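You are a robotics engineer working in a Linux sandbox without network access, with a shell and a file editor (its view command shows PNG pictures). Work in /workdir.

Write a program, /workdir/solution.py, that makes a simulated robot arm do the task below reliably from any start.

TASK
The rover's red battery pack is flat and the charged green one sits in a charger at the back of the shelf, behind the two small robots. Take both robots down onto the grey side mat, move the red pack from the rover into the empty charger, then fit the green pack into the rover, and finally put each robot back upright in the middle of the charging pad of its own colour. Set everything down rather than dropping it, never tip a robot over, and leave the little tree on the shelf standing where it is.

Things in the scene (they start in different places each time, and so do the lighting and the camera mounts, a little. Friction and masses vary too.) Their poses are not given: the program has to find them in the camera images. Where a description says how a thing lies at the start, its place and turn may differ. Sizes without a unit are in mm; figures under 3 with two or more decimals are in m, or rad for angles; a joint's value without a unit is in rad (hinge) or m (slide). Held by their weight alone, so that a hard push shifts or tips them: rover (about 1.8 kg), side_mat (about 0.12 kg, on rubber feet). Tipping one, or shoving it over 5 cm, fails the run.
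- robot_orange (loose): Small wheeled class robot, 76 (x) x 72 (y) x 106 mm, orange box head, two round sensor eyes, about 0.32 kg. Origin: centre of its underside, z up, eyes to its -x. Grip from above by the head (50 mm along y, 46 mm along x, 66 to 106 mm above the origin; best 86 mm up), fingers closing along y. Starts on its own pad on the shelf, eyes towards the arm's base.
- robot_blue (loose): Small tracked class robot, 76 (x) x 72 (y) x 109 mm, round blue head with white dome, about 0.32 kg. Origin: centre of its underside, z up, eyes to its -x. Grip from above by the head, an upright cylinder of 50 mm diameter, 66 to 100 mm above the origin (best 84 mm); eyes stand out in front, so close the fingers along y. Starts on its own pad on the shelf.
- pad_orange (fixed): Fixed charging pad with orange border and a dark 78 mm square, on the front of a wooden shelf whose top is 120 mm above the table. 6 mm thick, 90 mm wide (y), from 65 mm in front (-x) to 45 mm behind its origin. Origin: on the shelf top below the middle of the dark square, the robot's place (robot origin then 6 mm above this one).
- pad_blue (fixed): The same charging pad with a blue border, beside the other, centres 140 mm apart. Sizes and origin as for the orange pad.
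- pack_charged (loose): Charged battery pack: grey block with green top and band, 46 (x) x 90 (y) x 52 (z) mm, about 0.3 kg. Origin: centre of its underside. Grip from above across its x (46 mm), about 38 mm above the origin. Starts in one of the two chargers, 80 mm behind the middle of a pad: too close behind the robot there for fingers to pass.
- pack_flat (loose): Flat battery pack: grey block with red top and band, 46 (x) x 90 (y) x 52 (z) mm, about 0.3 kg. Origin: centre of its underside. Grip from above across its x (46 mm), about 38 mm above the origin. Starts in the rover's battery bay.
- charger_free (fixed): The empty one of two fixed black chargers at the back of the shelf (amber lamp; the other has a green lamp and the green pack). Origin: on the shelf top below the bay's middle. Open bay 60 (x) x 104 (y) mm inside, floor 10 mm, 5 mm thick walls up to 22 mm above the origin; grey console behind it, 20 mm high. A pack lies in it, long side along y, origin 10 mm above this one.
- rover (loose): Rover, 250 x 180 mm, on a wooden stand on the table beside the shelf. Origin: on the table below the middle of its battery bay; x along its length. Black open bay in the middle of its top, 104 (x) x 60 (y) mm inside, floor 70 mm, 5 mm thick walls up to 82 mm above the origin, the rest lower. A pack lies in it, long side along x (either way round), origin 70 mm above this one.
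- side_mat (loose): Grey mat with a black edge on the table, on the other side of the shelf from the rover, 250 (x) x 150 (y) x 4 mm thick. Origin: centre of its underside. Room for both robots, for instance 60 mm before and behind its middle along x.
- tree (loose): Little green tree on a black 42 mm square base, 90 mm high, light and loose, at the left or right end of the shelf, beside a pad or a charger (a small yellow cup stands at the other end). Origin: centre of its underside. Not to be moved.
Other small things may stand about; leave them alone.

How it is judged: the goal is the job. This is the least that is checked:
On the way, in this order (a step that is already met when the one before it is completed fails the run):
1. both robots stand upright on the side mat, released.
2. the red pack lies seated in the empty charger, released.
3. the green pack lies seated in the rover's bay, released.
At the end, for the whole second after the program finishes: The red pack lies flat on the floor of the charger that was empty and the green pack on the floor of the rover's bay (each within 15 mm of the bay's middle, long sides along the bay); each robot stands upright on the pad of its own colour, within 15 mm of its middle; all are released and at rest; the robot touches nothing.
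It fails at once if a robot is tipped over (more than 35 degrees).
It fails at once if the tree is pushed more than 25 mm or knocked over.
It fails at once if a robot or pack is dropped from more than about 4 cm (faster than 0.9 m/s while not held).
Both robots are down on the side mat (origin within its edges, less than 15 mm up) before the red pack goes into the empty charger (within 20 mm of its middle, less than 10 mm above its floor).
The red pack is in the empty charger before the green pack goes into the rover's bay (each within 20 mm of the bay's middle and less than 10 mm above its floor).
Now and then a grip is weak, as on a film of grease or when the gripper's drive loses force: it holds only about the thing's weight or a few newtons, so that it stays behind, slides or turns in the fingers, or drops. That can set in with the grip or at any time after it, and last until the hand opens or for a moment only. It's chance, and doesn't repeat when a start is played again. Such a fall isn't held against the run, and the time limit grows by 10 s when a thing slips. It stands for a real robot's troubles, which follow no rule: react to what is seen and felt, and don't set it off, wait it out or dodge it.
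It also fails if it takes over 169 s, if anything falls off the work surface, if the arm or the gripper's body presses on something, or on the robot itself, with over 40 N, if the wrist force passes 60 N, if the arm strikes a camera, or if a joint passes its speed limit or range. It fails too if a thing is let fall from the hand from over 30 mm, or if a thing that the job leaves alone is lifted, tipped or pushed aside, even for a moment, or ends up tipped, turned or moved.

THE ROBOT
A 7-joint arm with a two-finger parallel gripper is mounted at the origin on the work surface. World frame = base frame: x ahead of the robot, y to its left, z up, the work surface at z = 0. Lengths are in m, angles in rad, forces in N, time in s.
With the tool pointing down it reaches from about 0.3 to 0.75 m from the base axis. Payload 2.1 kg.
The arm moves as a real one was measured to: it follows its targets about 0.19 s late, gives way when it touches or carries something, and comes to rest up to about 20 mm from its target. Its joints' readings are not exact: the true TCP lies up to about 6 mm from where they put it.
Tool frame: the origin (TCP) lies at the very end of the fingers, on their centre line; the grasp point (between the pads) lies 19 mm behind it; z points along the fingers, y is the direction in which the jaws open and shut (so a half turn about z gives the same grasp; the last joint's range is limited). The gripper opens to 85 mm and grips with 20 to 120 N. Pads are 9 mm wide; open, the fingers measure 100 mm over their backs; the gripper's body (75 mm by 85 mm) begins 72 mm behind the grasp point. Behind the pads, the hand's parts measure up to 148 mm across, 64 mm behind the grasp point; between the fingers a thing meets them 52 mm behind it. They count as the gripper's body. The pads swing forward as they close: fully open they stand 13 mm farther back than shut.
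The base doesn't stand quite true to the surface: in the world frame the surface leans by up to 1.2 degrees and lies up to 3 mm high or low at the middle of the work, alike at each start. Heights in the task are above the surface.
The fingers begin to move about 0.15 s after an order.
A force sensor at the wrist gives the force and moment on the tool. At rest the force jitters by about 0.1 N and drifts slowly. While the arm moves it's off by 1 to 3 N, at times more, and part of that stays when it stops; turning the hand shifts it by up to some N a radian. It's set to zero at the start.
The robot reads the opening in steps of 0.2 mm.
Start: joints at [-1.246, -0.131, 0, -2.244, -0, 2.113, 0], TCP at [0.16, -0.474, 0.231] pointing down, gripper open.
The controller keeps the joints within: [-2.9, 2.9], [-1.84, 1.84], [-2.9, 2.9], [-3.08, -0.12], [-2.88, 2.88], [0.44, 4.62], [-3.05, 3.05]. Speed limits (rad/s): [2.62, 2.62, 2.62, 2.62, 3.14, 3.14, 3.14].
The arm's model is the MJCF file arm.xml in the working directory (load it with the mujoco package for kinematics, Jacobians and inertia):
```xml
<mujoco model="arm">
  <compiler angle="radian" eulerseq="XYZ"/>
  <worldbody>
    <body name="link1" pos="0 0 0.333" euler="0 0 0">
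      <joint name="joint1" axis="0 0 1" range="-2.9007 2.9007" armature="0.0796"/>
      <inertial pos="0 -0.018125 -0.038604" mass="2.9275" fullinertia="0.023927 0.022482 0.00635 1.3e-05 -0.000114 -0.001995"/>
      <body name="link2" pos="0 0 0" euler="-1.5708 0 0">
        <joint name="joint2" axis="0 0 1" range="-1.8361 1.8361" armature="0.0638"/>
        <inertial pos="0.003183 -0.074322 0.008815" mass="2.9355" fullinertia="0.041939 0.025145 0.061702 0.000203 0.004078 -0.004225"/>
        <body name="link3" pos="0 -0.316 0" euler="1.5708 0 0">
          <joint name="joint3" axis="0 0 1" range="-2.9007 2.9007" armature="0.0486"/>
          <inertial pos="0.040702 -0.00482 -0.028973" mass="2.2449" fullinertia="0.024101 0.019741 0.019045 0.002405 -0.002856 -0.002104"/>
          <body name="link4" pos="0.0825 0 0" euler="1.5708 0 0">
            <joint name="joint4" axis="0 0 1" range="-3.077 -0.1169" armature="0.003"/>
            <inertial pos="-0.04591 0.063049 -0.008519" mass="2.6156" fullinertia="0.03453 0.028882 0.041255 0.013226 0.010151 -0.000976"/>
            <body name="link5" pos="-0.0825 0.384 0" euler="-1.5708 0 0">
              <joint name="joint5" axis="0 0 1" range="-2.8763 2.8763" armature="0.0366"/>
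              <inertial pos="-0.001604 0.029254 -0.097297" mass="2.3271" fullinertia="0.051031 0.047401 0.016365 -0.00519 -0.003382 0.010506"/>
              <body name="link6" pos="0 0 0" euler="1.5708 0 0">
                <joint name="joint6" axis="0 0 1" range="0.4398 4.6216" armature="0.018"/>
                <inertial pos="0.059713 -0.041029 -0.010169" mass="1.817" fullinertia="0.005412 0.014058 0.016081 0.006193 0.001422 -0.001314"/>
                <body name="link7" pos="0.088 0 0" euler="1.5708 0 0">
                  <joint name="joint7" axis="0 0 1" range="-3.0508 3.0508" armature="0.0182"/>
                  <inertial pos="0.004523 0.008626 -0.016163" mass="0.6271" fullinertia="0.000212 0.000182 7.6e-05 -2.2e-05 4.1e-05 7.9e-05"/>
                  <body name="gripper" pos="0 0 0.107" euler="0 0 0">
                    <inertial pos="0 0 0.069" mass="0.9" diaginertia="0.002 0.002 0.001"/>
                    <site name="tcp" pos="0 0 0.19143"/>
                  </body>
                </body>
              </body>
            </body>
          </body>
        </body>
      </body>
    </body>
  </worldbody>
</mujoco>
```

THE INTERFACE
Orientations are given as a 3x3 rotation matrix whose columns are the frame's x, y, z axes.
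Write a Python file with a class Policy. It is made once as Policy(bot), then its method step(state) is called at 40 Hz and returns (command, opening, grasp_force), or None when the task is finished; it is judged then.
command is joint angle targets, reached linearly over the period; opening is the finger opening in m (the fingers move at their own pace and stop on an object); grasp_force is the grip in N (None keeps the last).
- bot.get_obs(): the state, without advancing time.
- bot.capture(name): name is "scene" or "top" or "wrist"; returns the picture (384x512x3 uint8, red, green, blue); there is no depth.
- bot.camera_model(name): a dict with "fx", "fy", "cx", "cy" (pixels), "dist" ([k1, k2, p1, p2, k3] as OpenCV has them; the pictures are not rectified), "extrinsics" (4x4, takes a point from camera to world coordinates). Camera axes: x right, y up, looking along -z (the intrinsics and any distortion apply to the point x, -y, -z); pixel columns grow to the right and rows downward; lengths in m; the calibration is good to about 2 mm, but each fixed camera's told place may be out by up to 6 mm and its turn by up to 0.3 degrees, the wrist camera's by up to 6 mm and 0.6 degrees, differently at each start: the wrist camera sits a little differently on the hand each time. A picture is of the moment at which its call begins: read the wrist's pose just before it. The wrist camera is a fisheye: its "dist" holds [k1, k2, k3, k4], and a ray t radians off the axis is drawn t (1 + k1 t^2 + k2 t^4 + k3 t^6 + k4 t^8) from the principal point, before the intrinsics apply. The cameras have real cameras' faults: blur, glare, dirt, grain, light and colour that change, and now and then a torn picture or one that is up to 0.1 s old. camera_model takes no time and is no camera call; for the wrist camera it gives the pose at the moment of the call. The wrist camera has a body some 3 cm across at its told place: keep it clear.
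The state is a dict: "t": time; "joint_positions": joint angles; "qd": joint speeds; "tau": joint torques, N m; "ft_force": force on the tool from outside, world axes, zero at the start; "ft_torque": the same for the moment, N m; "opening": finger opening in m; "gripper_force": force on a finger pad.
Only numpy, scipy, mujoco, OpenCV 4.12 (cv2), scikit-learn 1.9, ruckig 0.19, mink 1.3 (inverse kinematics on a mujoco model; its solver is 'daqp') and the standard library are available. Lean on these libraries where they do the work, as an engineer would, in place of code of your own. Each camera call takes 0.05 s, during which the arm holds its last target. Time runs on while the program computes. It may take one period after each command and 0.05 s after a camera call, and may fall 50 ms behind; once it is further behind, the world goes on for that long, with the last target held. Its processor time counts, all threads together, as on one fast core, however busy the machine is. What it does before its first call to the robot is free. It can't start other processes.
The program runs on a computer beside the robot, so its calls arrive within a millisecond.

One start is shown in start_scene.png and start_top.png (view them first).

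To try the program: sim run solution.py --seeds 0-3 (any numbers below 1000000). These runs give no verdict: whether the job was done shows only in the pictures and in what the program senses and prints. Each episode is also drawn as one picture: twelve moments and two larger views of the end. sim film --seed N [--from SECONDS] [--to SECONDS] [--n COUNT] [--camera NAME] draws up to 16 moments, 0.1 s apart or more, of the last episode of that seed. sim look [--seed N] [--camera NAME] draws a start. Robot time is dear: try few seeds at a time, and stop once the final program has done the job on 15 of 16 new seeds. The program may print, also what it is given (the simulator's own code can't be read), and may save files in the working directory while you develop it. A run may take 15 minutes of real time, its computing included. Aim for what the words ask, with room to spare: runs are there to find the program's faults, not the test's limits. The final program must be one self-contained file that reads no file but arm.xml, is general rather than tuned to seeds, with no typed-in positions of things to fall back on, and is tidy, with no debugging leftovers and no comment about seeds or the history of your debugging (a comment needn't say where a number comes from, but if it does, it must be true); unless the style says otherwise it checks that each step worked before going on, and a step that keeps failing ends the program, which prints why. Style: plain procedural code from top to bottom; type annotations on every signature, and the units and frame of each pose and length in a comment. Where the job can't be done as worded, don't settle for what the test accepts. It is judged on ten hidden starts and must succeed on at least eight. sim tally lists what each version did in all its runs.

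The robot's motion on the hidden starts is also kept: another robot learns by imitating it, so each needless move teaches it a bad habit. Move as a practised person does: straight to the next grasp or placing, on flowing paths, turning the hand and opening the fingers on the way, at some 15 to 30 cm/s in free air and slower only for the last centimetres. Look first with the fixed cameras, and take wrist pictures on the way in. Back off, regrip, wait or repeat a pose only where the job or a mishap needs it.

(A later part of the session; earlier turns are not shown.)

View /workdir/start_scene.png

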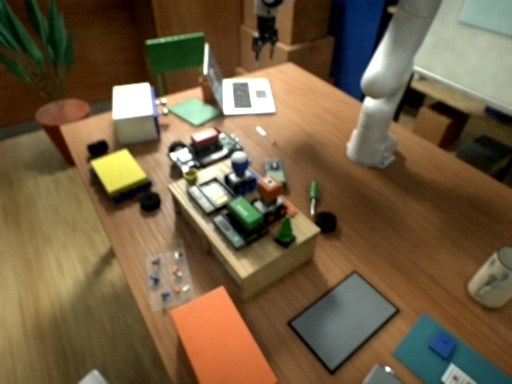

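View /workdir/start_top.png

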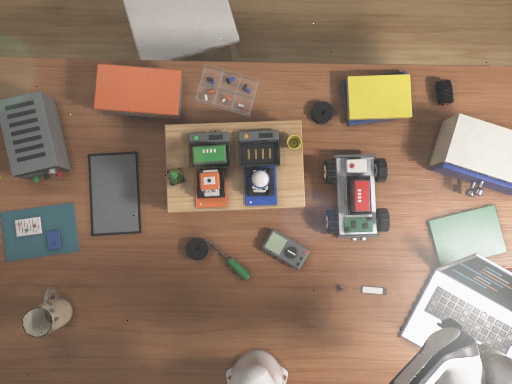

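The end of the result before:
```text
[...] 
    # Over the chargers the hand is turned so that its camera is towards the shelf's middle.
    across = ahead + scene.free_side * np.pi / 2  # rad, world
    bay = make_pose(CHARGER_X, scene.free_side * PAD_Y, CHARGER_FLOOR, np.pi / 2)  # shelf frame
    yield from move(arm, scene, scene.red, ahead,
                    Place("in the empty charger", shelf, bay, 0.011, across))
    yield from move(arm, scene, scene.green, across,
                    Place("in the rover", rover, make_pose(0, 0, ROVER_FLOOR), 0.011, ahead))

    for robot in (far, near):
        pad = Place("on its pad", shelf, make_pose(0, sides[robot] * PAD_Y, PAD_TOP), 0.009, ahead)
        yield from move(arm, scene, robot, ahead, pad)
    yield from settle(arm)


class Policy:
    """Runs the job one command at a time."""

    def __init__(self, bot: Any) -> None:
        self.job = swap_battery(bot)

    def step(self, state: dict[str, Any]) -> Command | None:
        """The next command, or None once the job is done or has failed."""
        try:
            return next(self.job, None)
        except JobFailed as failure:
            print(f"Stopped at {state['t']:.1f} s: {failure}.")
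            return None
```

View /workdir/pics/part_5_404.png

View /workdir/pics/part_6_404.png

View /workdir/pics/look_3.png

View /workdir/pics/look_4.png

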